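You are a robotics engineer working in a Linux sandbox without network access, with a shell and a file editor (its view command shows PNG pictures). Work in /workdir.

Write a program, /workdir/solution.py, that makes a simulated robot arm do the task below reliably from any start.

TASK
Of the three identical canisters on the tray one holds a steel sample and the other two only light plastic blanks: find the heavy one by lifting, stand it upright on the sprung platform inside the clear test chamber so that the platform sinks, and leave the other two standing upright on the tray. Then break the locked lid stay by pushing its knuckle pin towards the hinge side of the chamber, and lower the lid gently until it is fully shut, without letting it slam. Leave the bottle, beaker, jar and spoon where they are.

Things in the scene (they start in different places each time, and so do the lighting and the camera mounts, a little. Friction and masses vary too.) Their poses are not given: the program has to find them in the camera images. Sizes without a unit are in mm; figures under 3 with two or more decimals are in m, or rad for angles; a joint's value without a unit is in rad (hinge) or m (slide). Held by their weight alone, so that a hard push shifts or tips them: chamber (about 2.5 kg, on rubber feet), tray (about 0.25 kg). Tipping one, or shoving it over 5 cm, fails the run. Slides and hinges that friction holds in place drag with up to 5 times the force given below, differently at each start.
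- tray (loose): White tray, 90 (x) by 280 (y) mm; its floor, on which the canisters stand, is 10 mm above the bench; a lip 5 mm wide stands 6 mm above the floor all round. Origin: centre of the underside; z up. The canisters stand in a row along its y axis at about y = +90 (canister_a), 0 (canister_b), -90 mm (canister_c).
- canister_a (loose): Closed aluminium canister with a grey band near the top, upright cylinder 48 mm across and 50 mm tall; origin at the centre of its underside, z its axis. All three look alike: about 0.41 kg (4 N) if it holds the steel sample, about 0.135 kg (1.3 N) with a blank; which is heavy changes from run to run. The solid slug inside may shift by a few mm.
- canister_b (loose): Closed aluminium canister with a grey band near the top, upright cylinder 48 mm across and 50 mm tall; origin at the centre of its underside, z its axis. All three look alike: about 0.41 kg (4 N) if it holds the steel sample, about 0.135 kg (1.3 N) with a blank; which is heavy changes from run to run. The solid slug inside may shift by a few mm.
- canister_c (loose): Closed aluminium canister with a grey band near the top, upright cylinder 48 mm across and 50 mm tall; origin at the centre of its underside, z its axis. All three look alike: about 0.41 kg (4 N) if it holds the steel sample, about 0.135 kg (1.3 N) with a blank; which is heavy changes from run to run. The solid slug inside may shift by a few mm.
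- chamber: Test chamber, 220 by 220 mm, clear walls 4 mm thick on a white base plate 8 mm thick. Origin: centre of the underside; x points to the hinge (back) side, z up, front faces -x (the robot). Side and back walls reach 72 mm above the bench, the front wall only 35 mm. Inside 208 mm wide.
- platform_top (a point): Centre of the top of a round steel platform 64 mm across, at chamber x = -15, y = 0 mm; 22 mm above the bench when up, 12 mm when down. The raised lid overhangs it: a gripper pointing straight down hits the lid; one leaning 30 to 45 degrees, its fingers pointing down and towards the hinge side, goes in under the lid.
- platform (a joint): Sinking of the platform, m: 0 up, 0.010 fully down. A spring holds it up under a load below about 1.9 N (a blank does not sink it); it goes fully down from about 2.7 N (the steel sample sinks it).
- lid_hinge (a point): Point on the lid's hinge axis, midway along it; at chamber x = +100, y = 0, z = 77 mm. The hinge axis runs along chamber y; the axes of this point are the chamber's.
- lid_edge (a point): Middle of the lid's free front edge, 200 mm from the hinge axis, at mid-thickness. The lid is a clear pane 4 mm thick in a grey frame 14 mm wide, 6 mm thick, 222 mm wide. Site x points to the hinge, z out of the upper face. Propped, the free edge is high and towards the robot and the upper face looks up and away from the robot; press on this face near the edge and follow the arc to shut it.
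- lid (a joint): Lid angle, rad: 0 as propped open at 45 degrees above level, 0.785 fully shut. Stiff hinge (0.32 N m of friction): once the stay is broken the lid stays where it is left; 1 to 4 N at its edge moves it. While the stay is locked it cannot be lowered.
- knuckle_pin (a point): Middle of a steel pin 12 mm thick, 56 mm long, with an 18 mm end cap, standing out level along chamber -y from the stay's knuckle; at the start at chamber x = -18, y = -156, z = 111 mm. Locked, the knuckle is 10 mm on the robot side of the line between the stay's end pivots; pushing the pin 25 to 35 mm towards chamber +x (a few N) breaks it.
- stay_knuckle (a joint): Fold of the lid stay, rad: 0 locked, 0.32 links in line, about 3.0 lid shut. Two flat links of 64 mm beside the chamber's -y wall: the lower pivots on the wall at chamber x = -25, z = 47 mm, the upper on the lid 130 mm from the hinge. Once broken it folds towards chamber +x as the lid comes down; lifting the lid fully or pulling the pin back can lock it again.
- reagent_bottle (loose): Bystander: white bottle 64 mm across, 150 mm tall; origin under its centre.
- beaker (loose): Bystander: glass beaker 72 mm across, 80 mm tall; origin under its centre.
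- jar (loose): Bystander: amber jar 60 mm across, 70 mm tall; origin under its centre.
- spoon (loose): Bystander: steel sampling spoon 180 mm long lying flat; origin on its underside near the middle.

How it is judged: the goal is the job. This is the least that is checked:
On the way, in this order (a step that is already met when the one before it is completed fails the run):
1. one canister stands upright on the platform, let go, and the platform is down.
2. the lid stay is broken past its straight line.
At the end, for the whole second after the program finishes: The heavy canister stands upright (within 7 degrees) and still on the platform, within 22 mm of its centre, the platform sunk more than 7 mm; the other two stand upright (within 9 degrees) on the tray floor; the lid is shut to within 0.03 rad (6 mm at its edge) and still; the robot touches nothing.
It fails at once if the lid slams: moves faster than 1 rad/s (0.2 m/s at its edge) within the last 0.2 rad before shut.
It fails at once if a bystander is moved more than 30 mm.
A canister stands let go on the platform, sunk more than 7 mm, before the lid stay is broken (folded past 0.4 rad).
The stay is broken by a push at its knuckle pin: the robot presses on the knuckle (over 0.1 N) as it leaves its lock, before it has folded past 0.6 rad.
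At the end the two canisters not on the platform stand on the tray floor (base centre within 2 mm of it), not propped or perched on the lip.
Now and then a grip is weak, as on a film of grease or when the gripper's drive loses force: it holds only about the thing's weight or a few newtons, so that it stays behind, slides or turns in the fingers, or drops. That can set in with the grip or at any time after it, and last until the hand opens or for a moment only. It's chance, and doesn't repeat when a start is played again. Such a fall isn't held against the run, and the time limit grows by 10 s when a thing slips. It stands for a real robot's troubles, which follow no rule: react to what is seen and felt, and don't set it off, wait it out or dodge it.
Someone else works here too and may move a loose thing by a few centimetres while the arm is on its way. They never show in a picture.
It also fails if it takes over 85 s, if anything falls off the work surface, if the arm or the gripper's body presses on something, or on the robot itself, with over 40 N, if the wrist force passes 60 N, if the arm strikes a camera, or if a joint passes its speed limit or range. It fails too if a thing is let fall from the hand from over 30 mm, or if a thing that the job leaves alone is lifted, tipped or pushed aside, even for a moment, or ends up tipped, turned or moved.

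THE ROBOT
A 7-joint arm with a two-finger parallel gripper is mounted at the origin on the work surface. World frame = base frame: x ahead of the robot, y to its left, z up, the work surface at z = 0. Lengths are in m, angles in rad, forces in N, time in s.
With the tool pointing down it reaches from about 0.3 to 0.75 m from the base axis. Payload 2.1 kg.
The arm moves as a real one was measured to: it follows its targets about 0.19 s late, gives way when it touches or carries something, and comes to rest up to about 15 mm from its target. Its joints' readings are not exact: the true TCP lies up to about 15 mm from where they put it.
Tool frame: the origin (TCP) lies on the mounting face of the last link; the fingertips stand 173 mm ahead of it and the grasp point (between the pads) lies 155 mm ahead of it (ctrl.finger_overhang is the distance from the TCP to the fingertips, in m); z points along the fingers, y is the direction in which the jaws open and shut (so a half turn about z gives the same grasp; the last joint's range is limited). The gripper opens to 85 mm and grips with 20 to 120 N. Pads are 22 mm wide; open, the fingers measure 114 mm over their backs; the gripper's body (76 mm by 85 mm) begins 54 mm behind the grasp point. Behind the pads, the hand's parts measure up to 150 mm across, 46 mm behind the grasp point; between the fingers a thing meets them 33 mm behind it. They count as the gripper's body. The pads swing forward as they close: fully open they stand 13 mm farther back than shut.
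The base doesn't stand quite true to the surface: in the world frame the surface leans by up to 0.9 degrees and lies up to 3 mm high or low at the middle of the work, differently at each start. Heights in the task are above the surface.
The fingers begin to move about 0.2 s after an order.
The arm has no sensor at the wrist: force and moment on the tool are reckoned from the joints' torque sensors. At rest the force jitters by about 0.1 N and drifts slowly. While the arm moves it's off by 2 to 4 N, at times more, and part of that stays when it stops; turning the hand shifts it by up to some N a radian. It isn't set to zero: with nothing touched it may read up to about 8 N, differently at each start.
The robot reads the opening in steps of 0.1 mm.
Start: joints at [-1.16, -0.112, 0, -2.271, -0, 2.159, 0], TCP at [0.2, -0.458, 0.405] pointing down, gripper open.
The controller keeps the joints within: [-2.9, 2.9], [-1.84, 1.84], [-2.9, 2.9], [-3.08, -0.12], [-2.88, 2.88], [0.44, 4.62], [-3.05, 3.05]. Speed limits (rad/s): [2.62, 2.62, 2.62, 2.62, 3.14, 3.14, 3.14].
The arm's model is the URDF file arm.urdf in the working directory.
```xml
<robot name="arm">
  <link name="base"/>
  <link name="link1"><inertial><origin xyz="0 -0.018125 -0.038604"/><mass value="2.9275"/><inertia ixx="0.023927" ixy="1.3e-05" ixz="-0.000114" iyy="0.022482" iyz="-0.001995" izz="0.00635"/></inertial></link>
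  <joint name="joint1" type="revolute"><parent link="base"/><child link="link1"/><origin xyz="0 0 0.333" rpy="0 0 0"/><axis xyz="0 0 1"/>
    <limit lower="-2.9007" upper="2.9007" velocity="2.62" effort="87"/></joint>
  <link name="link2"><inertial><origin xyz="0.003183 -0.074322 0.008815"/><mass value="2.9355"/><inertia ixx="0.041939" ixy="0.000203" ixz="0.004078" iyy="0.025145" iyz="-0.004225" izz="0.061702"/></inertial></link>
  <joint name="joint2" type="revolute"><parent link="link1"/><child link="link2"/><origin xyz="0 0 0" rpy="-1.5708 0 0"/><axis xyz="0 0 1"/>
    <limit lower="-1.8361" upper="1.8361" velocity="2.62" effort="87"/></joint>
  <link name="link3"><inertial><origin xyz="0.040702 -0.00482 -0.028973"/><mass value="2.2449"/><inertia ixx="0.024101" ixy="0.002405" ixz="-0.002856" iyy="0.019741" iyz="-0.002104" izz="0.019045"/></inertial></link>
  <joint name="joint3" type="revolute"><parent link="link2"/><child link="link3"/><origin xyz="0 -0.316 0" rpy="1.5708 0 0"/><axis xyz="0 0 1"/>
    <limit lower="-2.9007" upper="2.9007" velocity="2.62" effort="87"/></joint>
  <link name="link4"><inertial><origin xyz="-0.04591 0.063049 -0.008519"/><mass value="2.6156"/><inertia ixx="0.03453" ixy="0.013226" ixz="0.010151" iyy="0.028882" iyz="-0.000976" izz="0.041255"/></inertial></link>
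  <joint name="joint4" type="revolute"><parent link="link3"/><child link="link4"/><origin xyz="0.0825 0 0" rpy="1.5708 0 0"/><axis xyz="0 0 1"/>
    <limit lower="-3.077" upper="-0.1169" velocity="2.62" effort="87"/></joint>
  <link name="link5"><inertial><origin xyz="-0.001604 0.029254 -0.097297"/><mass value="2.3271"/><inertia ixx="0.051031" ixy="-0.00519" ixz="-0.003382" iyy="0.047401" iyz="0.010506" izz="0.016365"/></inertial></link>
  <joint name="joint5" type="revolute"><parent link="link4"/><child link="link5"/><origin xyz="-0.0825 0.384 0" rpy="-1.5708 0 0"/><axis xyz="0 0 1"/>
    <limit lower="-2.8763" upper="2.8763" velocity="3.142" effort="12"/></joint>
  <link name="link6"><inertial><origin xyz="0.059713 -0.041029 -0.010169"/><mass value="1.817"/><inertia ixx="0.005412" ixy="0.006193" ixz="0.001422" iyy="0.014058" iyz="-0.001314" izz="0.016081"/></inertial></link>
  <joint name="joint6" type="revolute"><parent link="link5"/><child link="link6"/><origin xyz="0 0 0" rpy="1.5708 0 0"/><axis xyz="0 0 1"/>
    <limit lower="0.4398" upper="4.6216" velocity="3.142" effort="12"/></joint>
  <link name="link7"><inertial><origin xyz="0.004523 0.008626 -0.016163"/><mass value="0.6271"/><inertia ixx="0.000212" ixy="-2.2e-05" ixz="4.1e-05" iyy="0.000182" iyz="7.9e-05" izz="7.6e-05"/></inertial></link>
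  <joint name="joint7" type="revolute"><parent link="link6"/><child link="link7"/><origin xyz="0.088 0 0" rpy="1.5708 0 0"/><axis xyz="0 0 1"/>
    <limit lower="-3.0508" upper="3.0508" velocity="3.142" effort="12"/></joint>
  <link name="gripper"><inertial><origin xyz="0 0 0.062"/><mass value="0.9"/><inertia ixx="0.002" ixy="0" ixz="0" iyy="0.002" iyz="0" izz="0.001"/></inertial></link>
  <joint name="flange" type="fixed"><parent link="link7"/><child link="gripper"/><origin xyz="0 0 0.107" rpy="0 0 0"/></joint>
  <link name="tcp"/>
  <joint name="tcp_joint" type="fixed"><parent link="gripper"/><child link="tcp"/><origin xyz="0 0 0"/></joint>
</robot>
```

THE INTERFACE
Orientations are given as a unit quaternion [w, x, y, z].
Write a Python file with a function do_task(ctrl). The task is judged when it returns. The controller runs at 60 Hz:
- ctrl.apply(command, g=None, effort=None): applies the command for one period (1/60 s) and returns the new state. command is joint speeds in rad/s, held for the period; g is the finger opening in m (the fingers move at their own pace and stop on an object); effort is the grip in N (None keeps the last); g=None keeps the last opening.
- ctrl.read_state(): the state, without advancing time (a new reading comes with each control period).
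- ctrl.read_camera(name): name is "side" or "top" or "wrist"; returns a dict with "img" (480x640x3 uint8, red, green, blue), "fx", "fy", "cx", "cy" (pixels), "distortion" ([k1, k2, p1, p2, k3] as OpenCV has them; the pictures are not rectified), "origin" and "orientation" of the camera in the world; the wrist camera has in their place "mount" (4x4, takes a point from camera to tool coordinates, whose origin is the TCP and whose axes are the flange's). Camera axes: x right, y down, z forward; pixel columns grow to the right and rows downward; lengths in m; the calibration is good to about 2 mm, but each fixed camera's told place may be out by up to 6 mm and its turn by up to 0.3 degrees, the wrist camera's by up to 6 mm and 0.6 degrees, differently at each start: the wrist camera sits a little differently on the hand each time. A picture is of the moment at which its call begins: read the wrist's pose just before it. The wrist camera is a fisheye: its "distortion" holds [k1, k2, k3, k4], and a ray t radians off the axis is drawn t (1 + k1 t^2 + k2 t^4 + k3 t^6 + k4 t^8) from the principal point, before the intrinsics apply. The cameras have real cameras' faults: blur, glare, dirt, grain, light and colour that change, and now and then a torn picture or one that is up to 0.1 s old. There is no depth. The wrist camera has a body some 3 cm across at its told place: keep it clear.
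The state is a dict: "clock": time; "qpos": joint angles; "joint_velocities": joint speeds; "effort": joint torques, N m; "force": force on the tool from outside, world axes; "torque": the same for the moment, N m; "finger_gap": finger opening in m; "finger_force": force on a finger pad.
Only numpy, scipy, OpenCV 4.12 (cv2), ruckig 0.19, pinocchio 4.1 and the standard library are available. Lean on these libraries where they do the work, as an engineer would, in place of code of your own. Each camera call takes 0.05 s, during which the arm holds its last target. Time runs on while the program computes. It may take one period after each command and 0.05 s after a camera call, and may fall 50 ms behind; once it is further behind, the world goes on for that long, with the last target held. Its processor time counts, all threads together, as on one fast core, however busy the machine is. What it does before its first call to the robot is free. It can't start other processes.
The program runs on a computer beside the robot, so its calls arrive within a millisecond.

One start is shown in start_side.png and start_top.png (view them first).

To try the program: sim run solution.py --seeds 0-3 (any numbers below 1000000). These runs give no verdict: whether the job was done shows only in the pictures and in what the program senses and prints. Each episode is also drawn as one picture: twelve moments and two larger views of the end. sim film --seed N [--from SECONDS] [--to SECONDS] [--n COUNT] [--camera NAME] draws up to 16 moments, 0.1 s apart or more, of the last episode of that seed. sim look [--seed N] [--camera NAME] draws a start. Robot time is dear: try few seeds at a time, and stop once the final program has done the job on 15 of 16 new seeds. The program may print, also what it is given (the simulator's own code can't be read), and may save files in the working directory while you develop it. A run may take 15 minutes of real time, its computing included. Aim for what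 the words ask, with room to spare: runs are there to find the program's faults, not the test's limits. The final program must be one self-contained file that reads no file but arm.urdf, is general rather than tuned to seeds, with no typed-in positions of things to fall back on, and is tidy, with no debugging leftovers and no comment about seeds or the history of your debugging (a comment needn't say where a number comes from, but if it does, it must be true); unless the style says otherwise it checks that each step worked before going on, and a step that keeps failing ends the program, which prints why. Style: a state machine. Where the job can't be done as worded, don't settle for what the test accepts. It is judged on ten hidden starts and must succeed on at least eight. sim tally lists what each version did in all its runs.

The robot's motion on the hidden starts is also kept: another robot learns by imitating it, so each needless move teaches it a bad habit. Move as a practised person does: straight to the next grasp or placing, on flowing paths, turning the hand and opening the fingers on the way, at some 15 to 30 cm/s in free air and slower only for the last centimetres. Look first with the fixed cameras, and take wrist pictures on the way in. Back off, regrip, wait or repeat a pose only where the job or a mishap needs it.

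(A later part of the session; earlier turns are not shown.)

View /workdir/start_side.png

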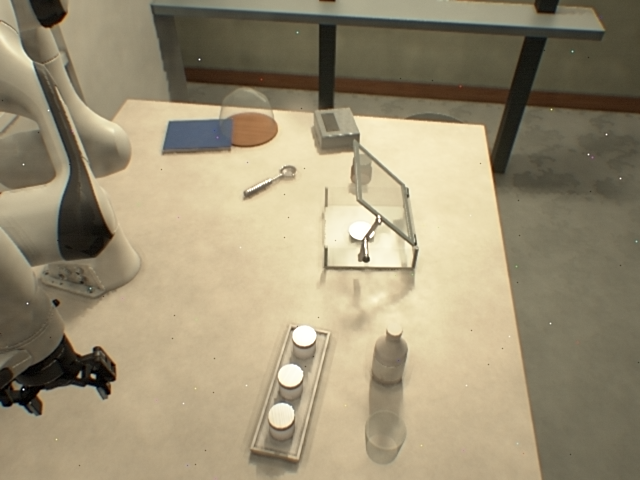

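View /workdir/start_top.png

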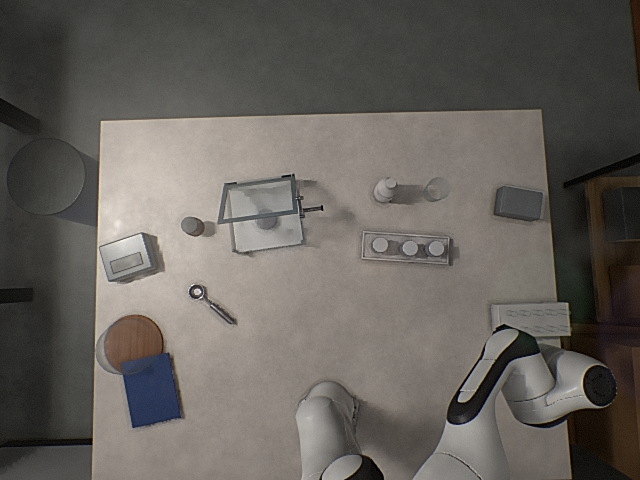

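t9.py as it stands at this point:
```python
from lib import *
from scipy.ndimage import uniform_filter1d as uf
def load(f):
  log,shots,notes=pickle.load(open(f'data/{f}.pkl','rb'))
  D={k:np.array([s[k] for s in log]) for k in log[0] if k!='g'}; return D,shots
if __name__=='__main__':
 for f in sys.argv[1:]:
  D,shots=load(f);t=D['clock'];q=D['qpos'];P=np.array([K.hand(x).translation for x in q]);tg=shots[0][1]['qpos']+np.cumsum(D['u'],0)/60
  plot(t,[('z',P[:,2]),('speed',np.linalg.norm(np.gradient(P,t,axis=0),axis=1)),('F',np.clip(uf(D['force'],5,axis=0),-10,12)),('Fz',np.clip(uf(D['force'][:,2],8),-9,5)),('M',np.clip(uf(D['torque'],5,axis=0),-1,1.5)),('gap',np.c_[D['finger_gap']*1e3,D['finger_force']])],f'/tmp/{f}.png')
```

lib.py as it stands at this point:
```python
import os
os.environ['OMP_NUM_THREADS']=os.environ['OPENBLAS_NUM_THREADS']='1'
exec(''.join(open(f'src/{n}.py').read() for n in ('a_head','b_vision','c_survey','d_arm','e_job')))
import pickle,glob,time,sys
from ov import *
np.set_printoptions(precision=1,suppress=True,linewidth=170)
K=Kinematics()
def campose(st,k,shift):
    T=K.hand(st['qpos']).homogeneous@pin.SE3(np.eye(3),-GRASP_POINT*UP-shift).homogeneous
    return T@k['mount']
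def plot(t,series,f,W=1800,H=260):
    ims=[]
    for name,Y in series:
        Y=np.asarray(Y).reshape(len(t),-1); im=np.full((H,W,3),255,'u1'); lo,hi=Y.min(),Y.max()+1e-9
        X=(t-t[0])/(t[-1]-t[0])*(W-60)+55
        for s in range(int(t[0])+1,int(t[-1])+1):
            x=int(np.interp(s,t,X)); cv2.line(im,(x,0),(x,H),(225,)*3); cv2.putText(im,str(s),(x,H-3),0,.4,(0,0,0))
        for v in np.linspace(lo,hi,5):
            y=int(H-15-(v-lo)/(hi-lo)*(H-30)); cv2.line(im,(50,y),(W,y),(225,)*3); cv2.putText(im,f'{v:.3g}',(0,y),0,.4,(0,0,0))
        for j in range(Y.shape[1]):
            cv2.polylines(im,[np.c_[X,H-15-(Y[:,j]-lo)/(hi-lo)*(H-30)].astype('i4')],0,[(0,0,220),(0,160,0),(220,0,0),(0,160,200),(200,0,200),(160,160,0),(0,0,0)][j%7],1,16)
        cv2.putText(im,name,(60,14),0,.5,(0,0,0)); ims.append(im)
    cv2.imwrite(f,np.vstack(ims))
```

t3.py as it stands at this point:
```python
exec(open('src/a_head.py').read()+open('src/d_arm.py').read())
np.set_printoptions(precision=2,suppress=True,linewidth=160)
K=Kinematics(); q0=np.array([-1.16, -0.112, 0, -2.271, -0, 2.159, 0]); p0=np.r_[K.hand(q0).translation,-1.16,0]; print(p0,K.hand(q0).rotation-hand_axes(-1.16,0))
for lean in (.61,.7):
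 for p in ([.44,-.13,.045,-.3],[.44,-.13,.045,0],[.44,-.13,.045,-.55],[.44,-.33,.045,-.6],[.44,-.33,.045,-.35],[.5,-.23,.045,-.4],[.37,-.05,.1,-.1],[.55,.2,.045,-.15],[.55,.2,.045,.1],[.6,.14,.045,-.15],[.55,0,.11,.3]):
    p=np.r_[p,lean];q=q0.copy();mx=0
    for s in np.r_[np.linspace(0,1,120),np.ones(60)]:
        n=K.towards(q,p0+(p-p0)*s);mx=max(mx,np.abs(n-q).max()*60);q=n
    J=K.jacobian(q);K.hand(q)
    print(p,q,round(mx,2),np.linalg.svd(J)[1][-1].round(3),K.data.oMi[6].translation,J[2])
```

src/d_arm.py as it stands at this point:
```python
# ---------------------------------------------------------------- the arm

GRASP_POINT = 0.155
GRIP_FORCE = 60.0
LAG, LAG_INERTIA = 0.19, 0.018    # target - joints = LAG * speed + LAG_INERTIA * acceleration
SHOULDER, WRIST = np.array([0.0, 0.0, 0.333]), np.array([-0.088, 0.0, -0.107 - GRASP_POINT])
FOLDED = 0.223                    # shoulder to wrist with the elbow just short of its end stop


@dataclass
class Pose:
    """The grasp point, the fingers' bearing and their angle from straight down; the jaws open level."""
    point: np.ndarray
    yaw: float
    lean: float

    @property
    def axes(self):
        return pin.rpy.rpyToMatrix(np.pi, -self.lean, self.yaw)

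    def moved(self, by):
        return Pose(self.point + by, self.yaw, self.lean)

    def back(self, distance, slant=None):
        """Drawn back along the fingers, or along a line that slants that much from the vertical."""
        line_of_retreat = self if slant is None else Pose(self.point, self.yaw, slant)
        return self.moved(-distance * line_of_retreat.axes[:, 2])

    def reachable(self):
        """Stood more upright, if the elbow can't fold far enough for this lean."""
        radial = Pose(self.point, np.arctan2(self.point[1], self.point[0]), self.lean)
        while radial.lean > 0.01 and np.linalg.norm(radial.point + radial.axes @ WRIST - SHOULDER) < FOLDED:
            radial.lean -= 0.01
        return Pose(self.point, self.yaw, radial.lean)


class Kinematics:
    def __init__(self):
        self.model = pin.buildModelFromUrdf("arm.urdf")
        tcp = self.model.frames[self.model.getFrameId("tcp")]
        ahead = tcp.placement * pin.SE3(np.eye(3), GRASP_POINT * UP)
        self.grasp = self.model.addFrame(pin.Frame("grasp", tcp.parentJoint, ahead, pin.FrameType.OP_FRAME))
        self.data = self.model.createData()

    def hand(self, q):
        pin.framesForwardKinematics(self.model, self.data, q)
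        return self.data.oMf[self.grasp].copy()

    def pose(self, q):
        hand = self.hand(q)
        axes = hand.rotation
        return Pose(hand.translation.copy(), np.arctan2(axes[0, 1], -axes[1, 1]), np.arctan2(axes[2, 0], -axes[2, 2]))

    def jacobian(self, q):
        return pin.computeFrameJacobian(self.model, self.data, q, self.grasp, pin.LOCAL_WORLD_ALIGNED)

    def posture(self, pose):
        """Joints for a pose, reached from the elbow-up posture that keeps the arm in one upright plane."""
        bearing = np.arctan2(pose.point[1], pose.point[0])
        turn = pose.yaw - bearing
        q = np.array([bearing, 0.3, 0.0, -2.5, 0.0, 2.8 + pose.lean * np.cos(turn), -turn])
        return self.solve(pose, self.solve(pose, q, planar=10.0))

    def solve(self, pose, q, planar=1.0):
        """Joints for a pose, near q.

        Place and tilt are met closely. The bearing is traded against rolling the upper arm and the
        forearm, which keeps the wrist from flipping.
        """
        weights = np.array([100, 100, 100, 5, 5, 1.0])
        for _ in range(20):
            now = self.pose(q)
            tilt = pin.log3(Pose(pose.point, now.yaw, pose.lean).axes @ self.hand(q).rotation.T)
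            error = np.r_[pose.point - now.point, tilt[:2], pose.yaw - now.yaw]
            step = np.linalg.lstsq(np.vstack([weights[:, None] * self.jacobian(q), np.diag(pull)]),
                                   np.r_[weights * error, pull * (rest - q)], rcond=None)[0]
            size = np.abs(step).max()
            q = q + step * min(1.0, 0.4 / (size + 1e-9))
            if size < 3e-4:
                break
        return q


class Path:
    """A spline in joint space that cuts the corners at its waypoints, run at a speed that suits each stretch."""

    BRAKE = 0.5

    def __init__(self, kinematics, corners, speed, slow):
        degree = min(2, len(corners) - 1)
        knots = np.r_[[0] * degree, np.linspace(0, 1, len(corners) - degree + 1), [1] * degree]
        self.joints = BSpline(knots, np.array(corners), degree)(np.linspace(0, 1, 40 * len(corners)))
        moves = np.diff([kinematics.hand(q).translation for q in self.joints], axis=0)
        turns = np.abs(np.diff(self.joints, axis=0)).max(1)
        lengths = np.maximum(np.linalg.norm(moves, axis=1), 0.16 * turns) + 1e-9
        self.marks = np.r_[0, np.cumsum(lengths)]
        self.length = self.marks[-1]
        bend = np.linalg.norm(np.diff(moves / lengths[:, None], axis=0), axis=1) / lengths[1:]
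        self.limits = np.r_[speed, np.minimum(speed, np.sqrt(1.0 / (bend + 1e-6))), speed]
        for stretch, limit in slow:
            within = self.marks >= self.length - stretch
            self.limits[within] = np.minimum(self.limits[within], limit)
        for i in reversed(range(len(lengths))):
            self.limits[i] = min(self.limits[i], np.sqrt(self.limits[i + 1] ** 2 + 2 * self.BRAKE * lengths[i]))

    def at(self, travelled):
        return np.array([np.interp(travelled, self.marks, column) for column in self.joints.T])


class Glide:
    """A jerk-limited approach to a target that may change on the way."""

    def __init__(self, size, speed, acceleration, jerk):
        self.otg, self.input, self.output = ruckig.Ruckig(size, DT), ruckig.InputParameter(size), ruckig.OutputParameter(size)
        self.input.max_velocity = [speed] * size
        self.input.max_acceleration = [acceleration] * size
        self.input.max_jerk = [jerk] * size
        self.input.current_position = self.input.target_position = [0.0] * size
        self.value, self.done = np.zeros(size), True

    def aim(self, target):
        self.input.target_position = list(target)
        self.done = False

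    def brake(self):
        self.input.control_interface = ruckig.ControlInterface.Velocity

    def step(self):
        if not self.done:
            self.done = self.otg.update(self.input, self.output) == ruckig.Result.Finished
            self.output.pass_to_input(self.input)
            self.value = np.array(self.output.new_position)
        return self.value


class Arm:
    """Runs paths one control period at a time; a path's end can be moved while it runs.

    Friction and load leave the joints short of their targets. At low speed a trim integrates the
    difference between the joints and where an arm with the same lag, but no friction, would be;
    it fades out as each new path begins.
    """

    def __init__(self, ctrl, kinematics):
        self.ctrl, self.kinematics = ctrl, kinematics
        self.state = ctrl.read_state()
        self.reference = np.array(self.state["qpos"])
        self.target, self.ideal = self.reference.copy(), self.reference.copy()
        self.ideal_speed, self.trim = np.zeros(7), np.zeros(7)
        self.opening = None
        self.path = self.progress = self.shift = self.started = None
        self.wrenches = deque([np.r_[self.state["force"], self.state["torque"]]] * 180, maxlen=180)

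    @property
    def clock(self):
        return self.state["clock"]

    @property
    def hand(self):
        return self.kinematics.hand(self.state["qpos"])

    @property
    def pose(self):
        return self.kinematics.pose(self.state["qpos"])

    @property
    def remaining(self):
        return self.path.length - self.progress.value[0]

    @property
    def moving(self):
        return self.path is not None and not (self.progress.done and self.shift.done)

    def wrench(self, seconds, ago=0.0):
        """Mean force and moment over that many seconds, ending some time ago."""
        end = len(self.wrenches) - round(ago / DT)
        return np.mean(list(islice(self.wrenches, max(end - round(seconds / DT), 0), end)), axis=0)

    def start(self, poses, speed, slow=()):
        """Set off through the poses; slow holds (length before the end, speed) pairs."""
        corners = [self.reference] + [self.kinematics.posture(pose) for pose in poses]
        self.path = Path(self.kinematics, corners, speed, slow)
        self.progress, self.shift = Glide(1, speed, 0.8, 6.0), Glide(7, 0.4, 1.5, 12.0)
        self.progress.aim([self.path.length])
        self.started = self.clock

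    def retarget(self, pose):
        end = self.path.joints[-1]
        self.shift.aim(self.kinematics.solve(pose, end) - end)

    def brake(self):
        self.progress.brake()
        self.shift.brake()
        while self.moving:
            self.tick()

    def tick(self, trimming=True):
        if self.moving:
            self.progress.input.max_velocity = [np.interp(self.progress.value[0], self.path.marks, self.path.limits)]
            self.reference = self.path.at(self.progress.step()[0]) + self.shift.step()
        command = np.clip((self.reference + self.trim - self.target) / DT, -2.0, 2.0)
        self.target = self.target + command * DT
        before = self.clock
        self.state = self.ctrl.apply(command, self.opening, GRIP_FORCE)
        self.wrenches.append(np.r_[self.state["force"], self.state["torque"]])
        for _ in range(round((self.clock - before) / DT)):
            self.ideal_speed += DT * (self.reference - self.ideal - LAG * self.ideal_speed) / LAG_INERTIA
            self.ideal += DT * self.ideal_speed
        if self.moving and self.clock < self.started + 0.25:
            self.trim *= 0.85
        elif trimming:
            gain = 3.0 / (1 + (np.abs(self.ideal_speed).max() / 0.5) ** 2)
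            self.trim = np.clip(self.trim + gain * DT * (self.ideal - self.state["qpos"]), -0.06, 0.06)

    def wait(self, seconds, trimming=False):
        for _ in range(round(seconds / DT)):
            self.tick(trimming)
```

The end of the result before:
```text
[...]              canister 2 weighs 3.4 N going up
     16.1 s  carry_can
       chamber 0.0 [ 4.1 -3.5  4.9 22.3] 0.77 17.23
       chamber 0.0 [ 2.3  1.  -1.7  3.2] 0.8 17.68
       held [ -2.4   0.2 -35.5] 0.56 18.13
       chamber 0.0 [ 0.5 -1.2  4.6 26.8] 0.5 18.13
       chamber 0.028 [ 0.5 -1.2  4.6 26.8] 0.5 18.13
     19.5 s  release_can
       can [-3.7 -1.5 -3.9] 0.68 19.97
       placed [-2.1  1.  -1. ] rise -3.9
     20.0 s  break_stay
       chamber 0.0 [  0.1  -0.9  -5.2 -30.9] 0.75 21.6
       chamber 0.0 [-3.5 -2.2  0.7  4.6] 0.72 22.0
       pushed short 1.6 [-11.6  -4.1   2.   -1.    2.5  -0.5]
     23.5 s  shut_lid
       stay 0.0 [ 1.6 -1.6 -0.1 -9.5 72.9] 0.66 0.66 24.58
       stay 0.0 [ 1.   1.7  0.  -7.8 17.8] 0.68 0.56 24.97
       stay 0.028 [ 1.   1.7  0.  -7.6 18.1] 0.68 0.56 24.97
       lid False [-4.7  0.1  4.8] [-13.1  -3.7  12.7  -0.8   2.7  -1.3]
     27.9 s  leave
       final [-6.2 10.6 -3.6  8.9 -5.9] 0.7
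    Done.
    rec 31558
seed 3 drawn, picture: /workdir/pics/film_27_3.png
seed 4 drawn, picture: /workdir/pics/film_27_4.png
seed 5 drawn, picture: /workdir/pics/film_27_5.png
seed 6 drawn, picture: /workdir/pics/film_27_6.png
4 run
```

```bash
cd /workdir; cat > t13.py <<'E'
from t9 import *
f=sys.argv[1]
D,shots=load(f);t=D['clock'];q=D['qpos'];P=np.array([K.hand(x).translation for x in q]);tg=shots[0][1]['qpos']+np.cumsum(D['u'],0)/60
T=np.array([K.hand(x).translation for x in tg]);a,b=map(float,sys.argv[2:4]);m=(t>a)&(t<b)
plot(t[m],[('z, target z',np.c_[P[:,2],T[:,2]][m]),('r, target r',np.c_[np.hypot(*P.T[:2]),np.hypot(*T.T[:2])][m]),('speed',np.linalg.norm(np.gradient(P,t,axis=0),axis=1)[m]),('qd',D['joint_velocities'][m]),('F',uf(D['force'],4,axis=0)[m]),('gap',np.c_[D['finger_gap']*1e3,D['finger_force']][m])],'/tmp/a.png')
E
python3 t13.py r47156 0 29; python3 -c "
from t9 import *
ims=[]
for f in ('r47156','r66065','r31558'):
  D,shots=load(f); k=shots[-1][2]; ims.append(overlay(k,View(k),[],box=(250,130,450,310),s=3))
tile(ims,3,'/tmp/b.png')"
```

View /tmp/a.png

View /tmp/b.png

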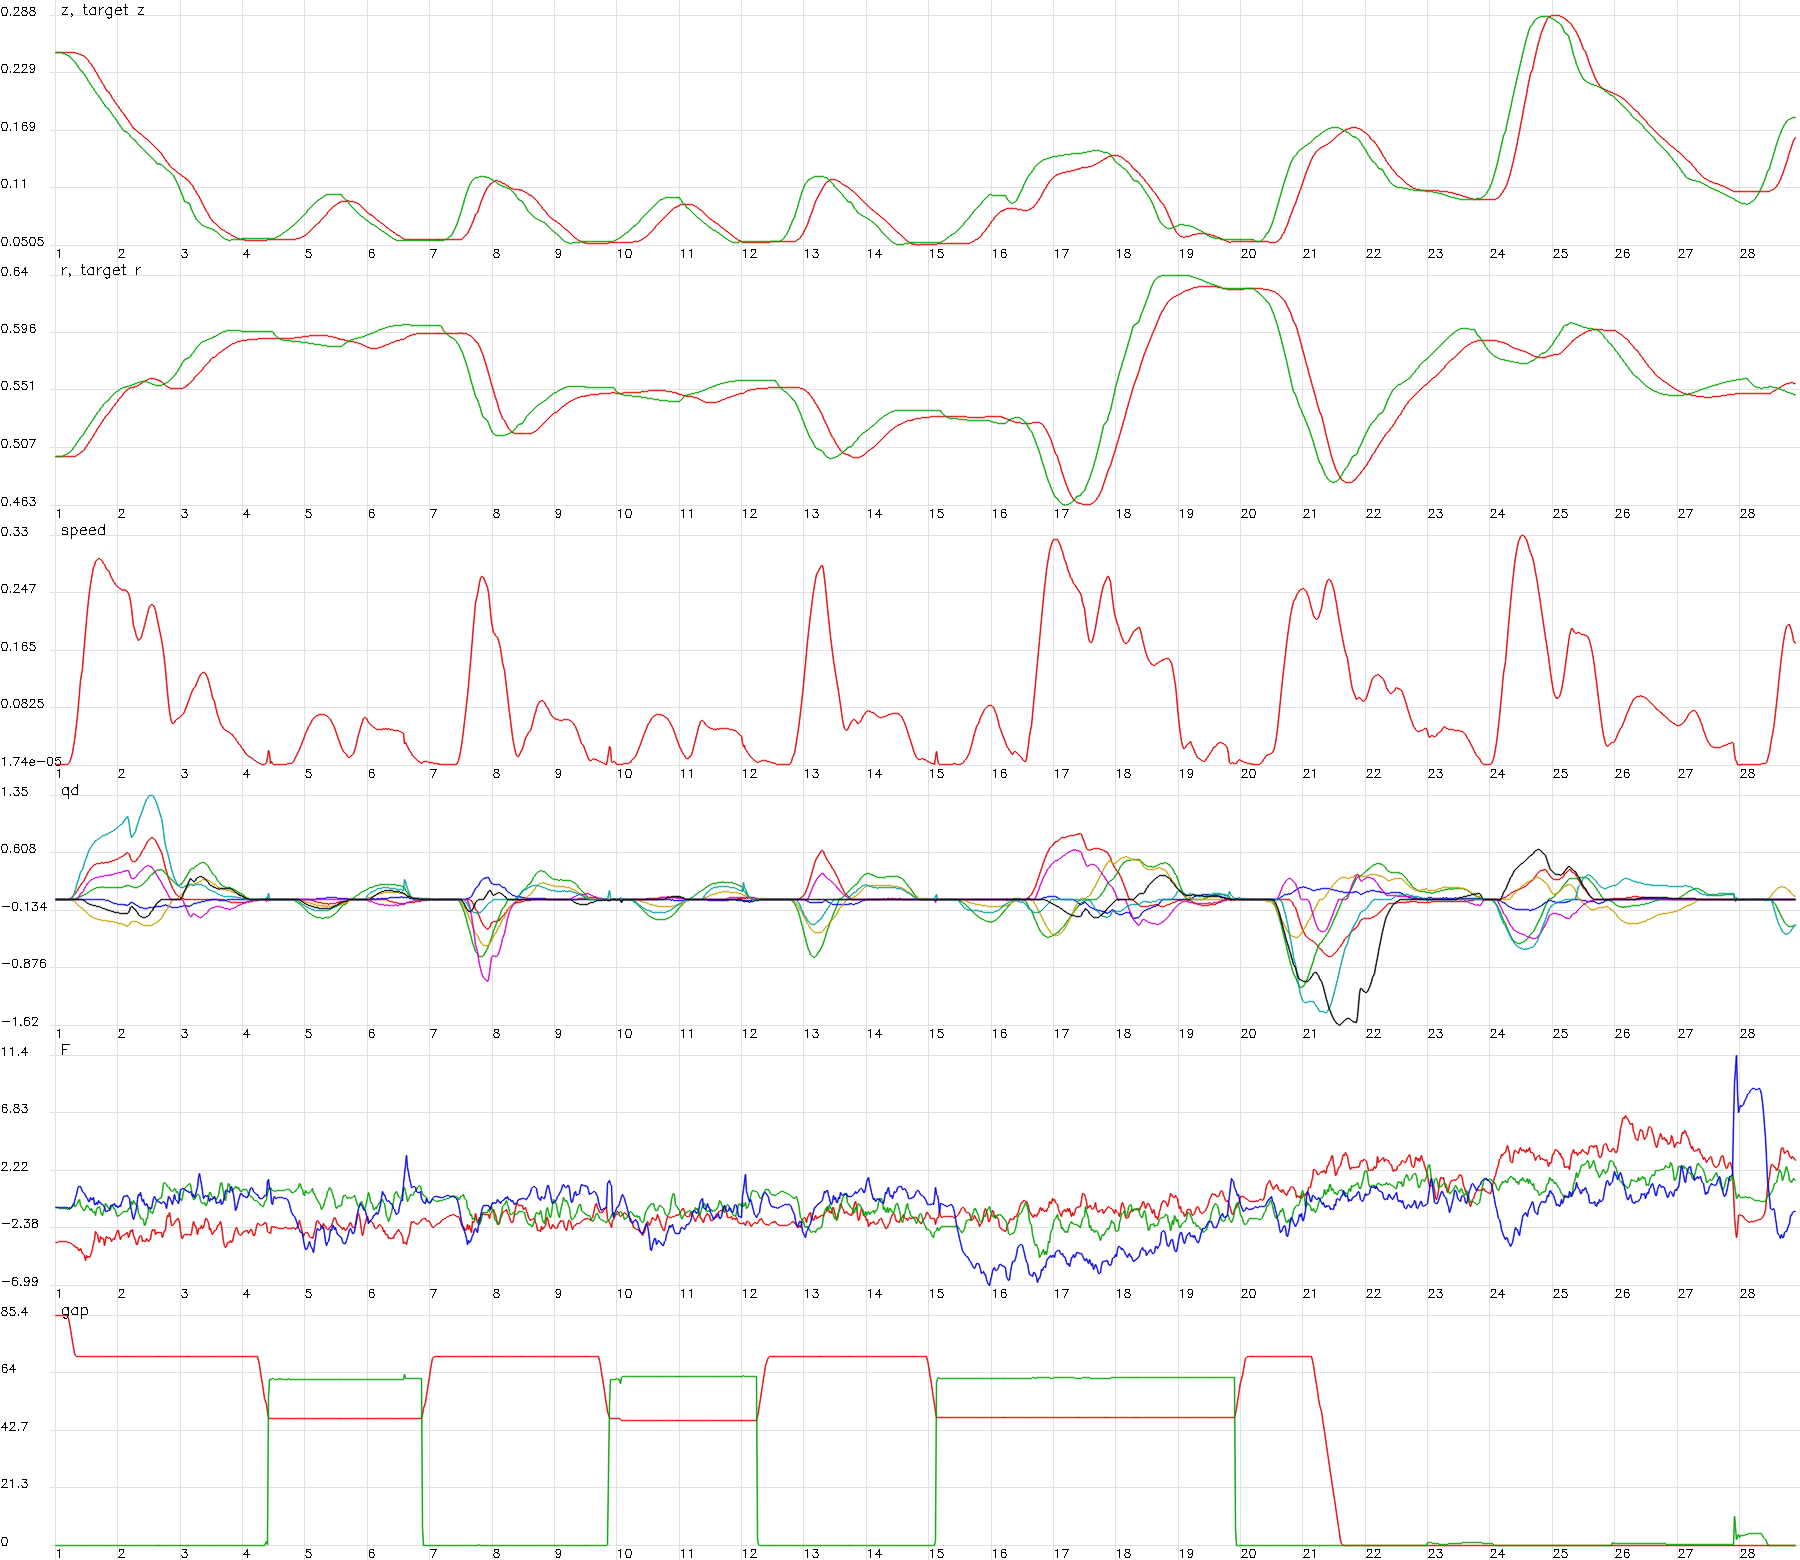

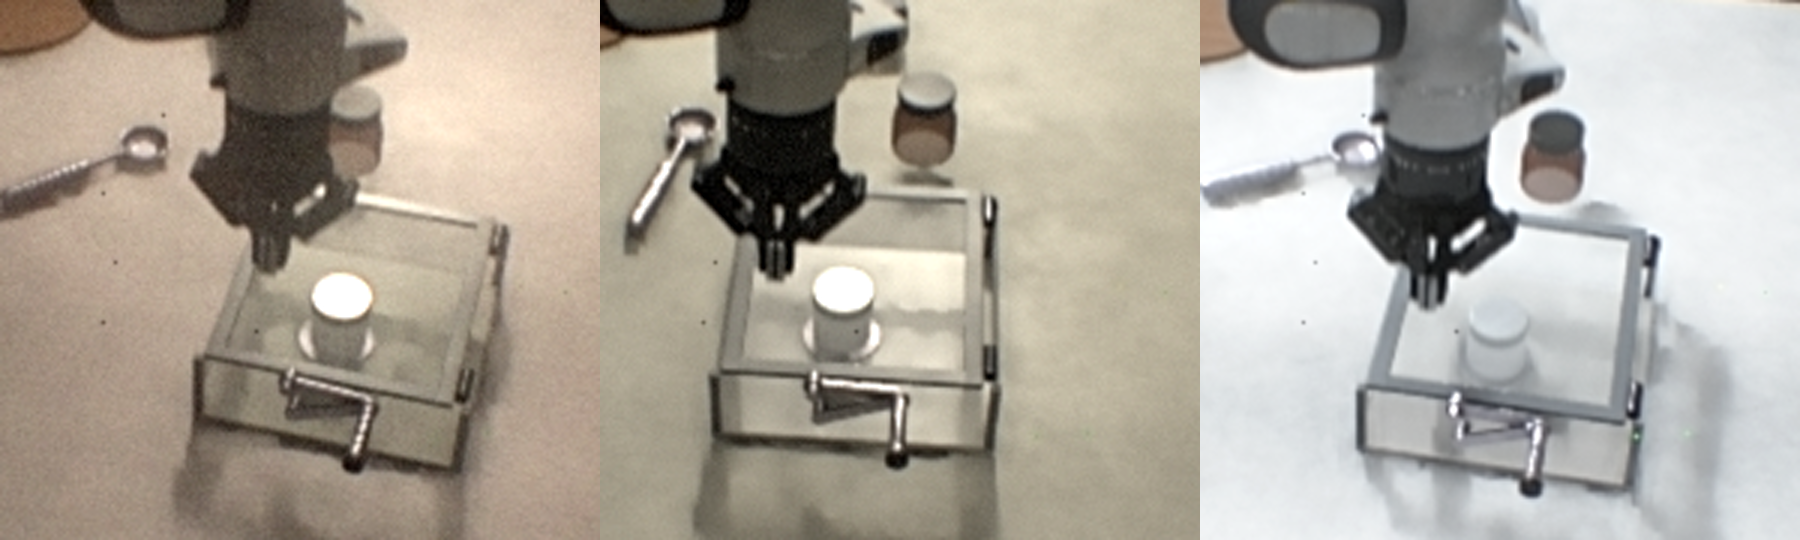

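```bash
cd /workdir; cat > t14.py <<'E'
from t9 import *
np.set_printoptions(precision=2)
for f in ('r47156','r66065','r31558','r28006'):
 D,shots=load(f);t=D['clock'];q=D['qpos'];qd=D['joint_velocities'];tg0=shots[0][1]['qpos']+np.cumsum(D['u'],0)/60
 J=np.array([pin.computeFrameJacobian(K.model,K.data,x,K.model.getFrameId('tcp'),pin.LOCAL_WORLD_ALIGNED) for x in q])
 g=np.array([pin.computeGeneralizedGravity(K.model,K.data,x).copy() for x in q]); y=D['effort']-g
 best=None
 for dl in (0,.02,.04,.06,.08):
  tg=np.array([np.interp(t-dl,t,c) for c in tg0.T]).T;e=tg-q
  cols=[]
  for s in (e,-qd):
    cols+=[s*np.eye(7)[j] for j in range(7)]+[np.einsum('nij,nik,nk->nj',J[:,sl],J[:,sl],s) for sl in (slice(0,3),slice(3,6))]
  cols+=[J[:,i] for i in range(6)]+[np.tile(np.eye(7)[j],(len(t),1)) for j in range(7)]
  X=uf(np.stack(cols,-1),5,axis=0).reshape(-1,len(cols));Y=uf(y,5,axis=0).ravel();c=np.linalg.lstsq(X,Y,rcond=None)[0];r=(Y-X@c).std()
  if best is None or r<best[0]: best=(r,dl,c)
 r,dl,c=best;print(f,round(r,3),dl,c[:9],c[9:18])
E
python3 t14.py
```

```text
r47156 0.524 0.08 [ 33.48  38.79  65.36  18.26  33.94  22.36  10.71 442.88  19.89] [ 4.23  8.88  9.49  4.6   2.82  1.93  1.36 29.21  2.26]
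r66065 0.266 0.06 [ 30.92  28.2   58.39  27.93  34.75  25.98  11.73 425.21   9.22] [ 4.73  7.21  7.58  6.86  3.76  2.85  1.65 34.01  1.14]
r31558 0.641 0.06 [ 45.65  24.11  49.26  34.89  37.56  32.23   5.75 477.8    5.7 ] [ 7.05  7.    3.98  8.72  4.19  4.04  0.67 38.13  0.59]
r28006 0.761 0.08 [ 32.99  26.95  29.64  26.19  34.11  26.61  12.45 586.09  42.54] [ 3.16  6.54  2.28  8.57  3.56  2.92  1.65 46.14  5.28]
```

```bash
cd /workdir; python3 - <<'E'
s=open('src/d_arm.py').read()
s=s.replace('''SHOULDER, WRIST''','''JOINT_STIFFNESS, TOOL_STIFFNESS = np.array([38.0, 30, 50, 26, 35, 25, 10]), np.repeat([430.0, 15.0], 3)
JOINT_FRICTION = np.array([0.7, 0.8, 0.65, 0.8, 0.75, 0.6, 0.35])
SHOULDER, WRIST''',1)
s=s.replace('''    def posture(''','''    def give(self, q, torques, weight):
        """How far the joints' springs give under these torques and a weight in the hand."""
        at_flange = pin.computeFrameJacobian(self.model, self.data, q, self.flange, pin.LOCAL_WORLD_ALIGNED)
        stiffness = np.diag(JOINT_STIFFNESS) + at_flange.T * TOOL_STIFFNESS @ at_flange
        return np.linalg.solve(stiffness, torques + weight * self.jacobian(q)[2])

    def posture(''')
s=s.replace('''        tcp = self.model.frames[self.model.getFrameId("tcp")]
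''','''        self.flange = self.model.getFrameId("tcp")
        tcp = self.model.frames[self.flange]
''')
a=s.index("    Friction and load leave");b=s.index('    """',a)
s=s[:a]+'''    Friction and load leave the joints short of their targets, so the targets lead by what the arm
    is expected to give. At low speed a trim integrates what is left of the difference from an arm
    with the same lag but no friction; it fades as each new path begins.
'''+s[b:]
s=s.replace('''        self.opening = None
''','''        self.heading = np.zeros(7)    # which way each joint last turned, -1 to 1
        self.payload = self.borne = 0.0
        self.opening = None
''')
s=s.replace('''            self.reference = self.path.at(self.progress.step()[0]) + self.shift.step()
        command = np.clip((self.reference + self.trim - self.target) / DT, -2.0, 2.0)
''','''            reference = self.path.at(self.progress.step()[0]) + self.shift.step()
            self.heading = np.clip(self.heading + np.clip((reference - self.reference) / PLAY, -0.2, 0.2), -1, 1)
            self.reference = reference
        self.borne += 0.15 * (self.payload - self.borne)
        lead = self.kinematics.give(self.reference, JOINT_FRICTION * self.heading, self.borne)
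        command = np.clip((self.reference + lead + self.trim - self.target) / DT, -2.0, 2.0)
''')
s=s.replace("gain = 3.0 / (1 + (np.abs(self.ideal_speed).max() / 0.5) ** 2)","gain = GAIN / (1 + (np.abs(self.ideal_speed).max() / V0) ** 2)")
s=s.replace("SHOULDER, WRIST","PLAY,GAIN,V0=.004,2.,.3\nSHOULDER, WRIST",1)
open('src/d_arm.py','w').write(s)
E
cat > t15.py <<'E'
import lib
from lib import *
class Sim:
    def __init__(s,fr=1,kx=420):
        s.q=np.array([-1.16,-.112,0,-2.271,0,2.159,0]);s.v=np.zeros(7);s.tg=deque([s.q.copy()]*4,maxlen=4);s.t=0;s.w=0;s.K=Kinematics();s.fr=fr*np.array([.8,.9,.75,.9,.85,.7,.4]);s.kx=kx;s.log=[]
    def read_state(s): return dict(qpos=s.q.copy(),clock=s.t,force=0*UP,torque=0*UP)
    def apply(s,u,g=None,e=None):
        s.tg.append(s.tg[-1]+u*DT);k=s.K
        J=pin.computeFrameJacobian(k.model,k.data,s.q,k.flange,pin.LOCAL_WORLD_ALIGNED);M=pin.crba(k.model,k.data,s.q)+np.diag([.2]*4+[.08]*3)
        Kp=np.diag([40,30,50,25,35,25,10.])+J.T*np.repeat([s.kx,15],3)@J;Kd=np.diag([4,6,5,5,3,2,1.])+J.T*np.repeat([37,2],3)@J;h=DT/4;Jg=k.jacobian(s.q)
        for _ in range(4):
            A=M+h*Kd;b=M@s.v+h*(Kp@(s.tg[0]-s.q)-s.w*Jg[2]);v=s.v.copy()
            for it in range(8):
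                for j in range(7):
                    r=b[j]-A[j]@v+A[j,j]*v[j];v[j]=np.sign(r)*max(abs(r)-h*s.fr[j],0)/A[j,j]
            s.v=v;s.q=s.q+h*v
        s.t+=DT;s.log.append((s.t,*k.hand(s.q).translation));return s.read_state()
def trial(fr,kx):
    c=Sim(fr,kx);j=Job(c,K);a=j.arm;j.chamber=np.array([.6,.16,0,-.13]);j.cans=to_world(np.array([.47,-.246,0,-.15]),grid([0],[-.09,0,.09],[.01]));E=[]
    def go(r,*x,w=.15):
        a.start(r,*x);j.follow();a.wait(w,True);E.append((a.pose.point-r[-1].point)@rot_z(r[-1].yaw)*1e3)
    for j.current in (0,1,2):
        g=j.grip_pose();go(j.reach_route(a.pose,g),CRUISE,[(.04,NEAR)]);a.wait(.5);j.rest=a.pose;j.held=-.04*UP;c.w=4 if j.current==2 else 1.3;a.payload=2
        go([j.rest.moved(HEFT*UP)],.042,w=.1)
        if j.current<2: go([j.rest],.045,w=.1);c.w=a.payload=0;a.wait(.5)
    a.payload=4;go(j.carry_route(a.pose,j.platform_pose()),CRUISE,[(.08,.14),(.022,CREEP)],w=.1);c.w=a.payload=0;a.wait(.5)
    go(j.pin_route(a.pose),CRUISE,[(.075,.12),(.045,.05)])
    return np.array(E),np.array(c.log)
if __name__=='__main__':
  F0=lib.JOINT_FRICTION.copy()
  for ff,lib.PLAY,lib.GAIN,lib.V0 in [(0,.004,3,.5),(1,.004,2,.3),(1,.004,0,.3),(1,.008,2,.15),(1,.004,2,.1),(1,.004,1,.3)]:
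    lib.JOINT_FRICTION=F0*ff
    for fr,kx in ((1,420),(.75,500),(1.3,400)):
        E,L=trial(fr,kx);print(ff,lib.PLAY,lib.GAIN,lib.V0,fr,'x',E[:,0],'z',E[:,2],'y',np.abs(E[:,1]).max().round(1))
E
python3 t15.py
```

```text
0 0.004 3 0.5 1 x [ 0.9 -0.2 -0.5  0.3 -0.4 -0.2  0.3 -0.6 -1.9  2. ] z [ 2.   0.3 -1.8 -1.1  0.8 -2.1 -1.2  1.1  0.9 -1.9] y 2.1
0 0.004 3 0.5 0.75 x [ 0.4 -0.6  0.5 -0.1 -1.   0.5 -0.1 -1.5 -1.7  0.7] z [ 3.1 -0.4 -1.2  0.4  0.  -1.4  0.   0.4  1.4 -2. ] y 1.1
0 0.004 3 0.5 1.3 x [ 0.9  0.4 -1.4  0.5  0.6 -1.2  0.2  0.3 -0.4  2. ] z [ 1.3  0.5 -1.6 -2.7  0.8 -2.1 -2.3  1.4  2.1 -2. ] y 2.3
1 0.004 2 0.3 1 x [ 0.5  0.   0.1 -0.5 -0.   0.  -0.5 -0.9 -0.4 -0. ] z [ 1.6  0.5 -0.5  0.1  1.  -0.6 -0.6 -0.6  1.6 -1.5] y 2.1
1 0.004 2 0.3 0.75 x [ 0.9 -0.5  1.  -0.  -0.7  0.9  0.1 -1.5 -0.4 -0.1] z [ 2.1  0.3 -0.2 -0.2  0.6 -0.3 -0.5 -0.4  1.4 -1.3] y 2.6
1 0.004 2 0.3 1.3 x [-0.3  0.7 -0.8 -1.2  1.  -1.  -1.4  0.  -0.6 -0. ] z [ 1.4  0.6 -0.3 -0.3  0.7 -0.4 -0.6 -0.7  0.7 -1.5] y 0.7
1 0.004 0 0.3 1 x [-1.1  2.4 -0.7 -1.5  2.5 -0.8 -1.5 -0.5 -1.7 -0.4] z [ 0.6  1.5  1.6  0.   1.3  1.7  0.  -4.7  0.5 -0.6] y 1.7
1 0.004 0 0.3 0.75 x [ 0.6  1.1  1.  -0.   0.9  0.8 -0.1 -1.7  0.3 -0.4] z [-0.4  2.8  0.7 -1.2  2.7  0.8 -1.  -2.8  0.2 -1.2] y 1.3
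1 0.004 0 0.3 1.3 x [-3.1  4.  -2.5 -3.2  4.5 -2.6 -3.   1.3 -3.6 -0.3] z [ 1.4  0.6  2.6  0.9  0.5  2.6  0.7 -5.8  0.9 -0.1] y 2.5
1 0.008 2 0.15 1 x [-0.2  0.4  0.1 -0.9  0.5 -0.2 -1.  -0.9 -0.7 -0.3] z [ 1.3  1.1 -0.1 -0.2  1.3 -0.1 -0.8 -1.7  1.3 -0.5] y 0.5
1 0.008 2 0.15 0.75 x [ 0.8 -0.6  1.4  0.  -0.8  1.2  0.1 -2.  -0.5 -0.5] z [ 1.1  1.3 -0.4 -0.6  1.6 -0.4 -1.  -0.8  1.8 -0.5] y 2.0
1 0.008 2 0.15 1.3 x [-1.5  1.9 -1.4 -2.1  2.3 -1.8 -2.1  0.8 -1.1 -0.1] z [ 1.6  0.7  0.6  0.6  0.8  0.5  0.3 -2.2  1.6 -0.9] y 1.7
1 0.004 2 0.1 1 x [-0.6  1.3 -0.5 -1.3  1.4 -0.6 -1.2 -0.5 -0.5 -0.3] z [ 1.   1.   0.5  0.2  1.3  0.6 -0.4 -2.8  1.5 -0.5] y 1.1
1 0.004 2 0.1 0.75 x [ 0.7  0.2  1.  -0.   0.   0.9  0.1 -1.7 -0.  -0.3] z [ 0.5  1.7  0.  -0.7  1.8  0.  -1.3 -1.4  0.8 -0.7] y 2.3
1 0.004 2 0.1 1.3 x [-2.1  2.8 -2.2 -2.5  3.3 -2.4 -2.6  1.2 -1.2 -0.2] z [ 1.6  0.7  1.3  0.8  0.5  1.3  0.5 -3.6  1.4 -0.4] y 1.9
1 0.004 1 0.3 1 x [-0.2  1.1 -0.4 -1.1  1.2 -0.5 -1.1 -0.6 -0.7 -0.1] z [ 1.   0.9  0.4  0.2  1.2  0.3 -0.6 -2.3  0.8 -0.7] y 0.9
1 0.004 1 0.3 0.75 x [ 1.   0.   1.   0.1 -0.1  0.9  0.  -1.6 -0.1 -0.2] z [ 1.   1.6  0.  -0.8  1.5 -0.  -1.1 -1.3  0.6 -0.9] y 2.8
1 0.004 1 0.3 1.3 x [-1.5  2.3 -1.9 -2.2  2.7 -2.  -2.3  1.  -1.6  0. ] z [ 1.2  0.8  1.   0.1  0.7  1.  -0.1 -3.2  1.4 -0.6] y 1.3
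```

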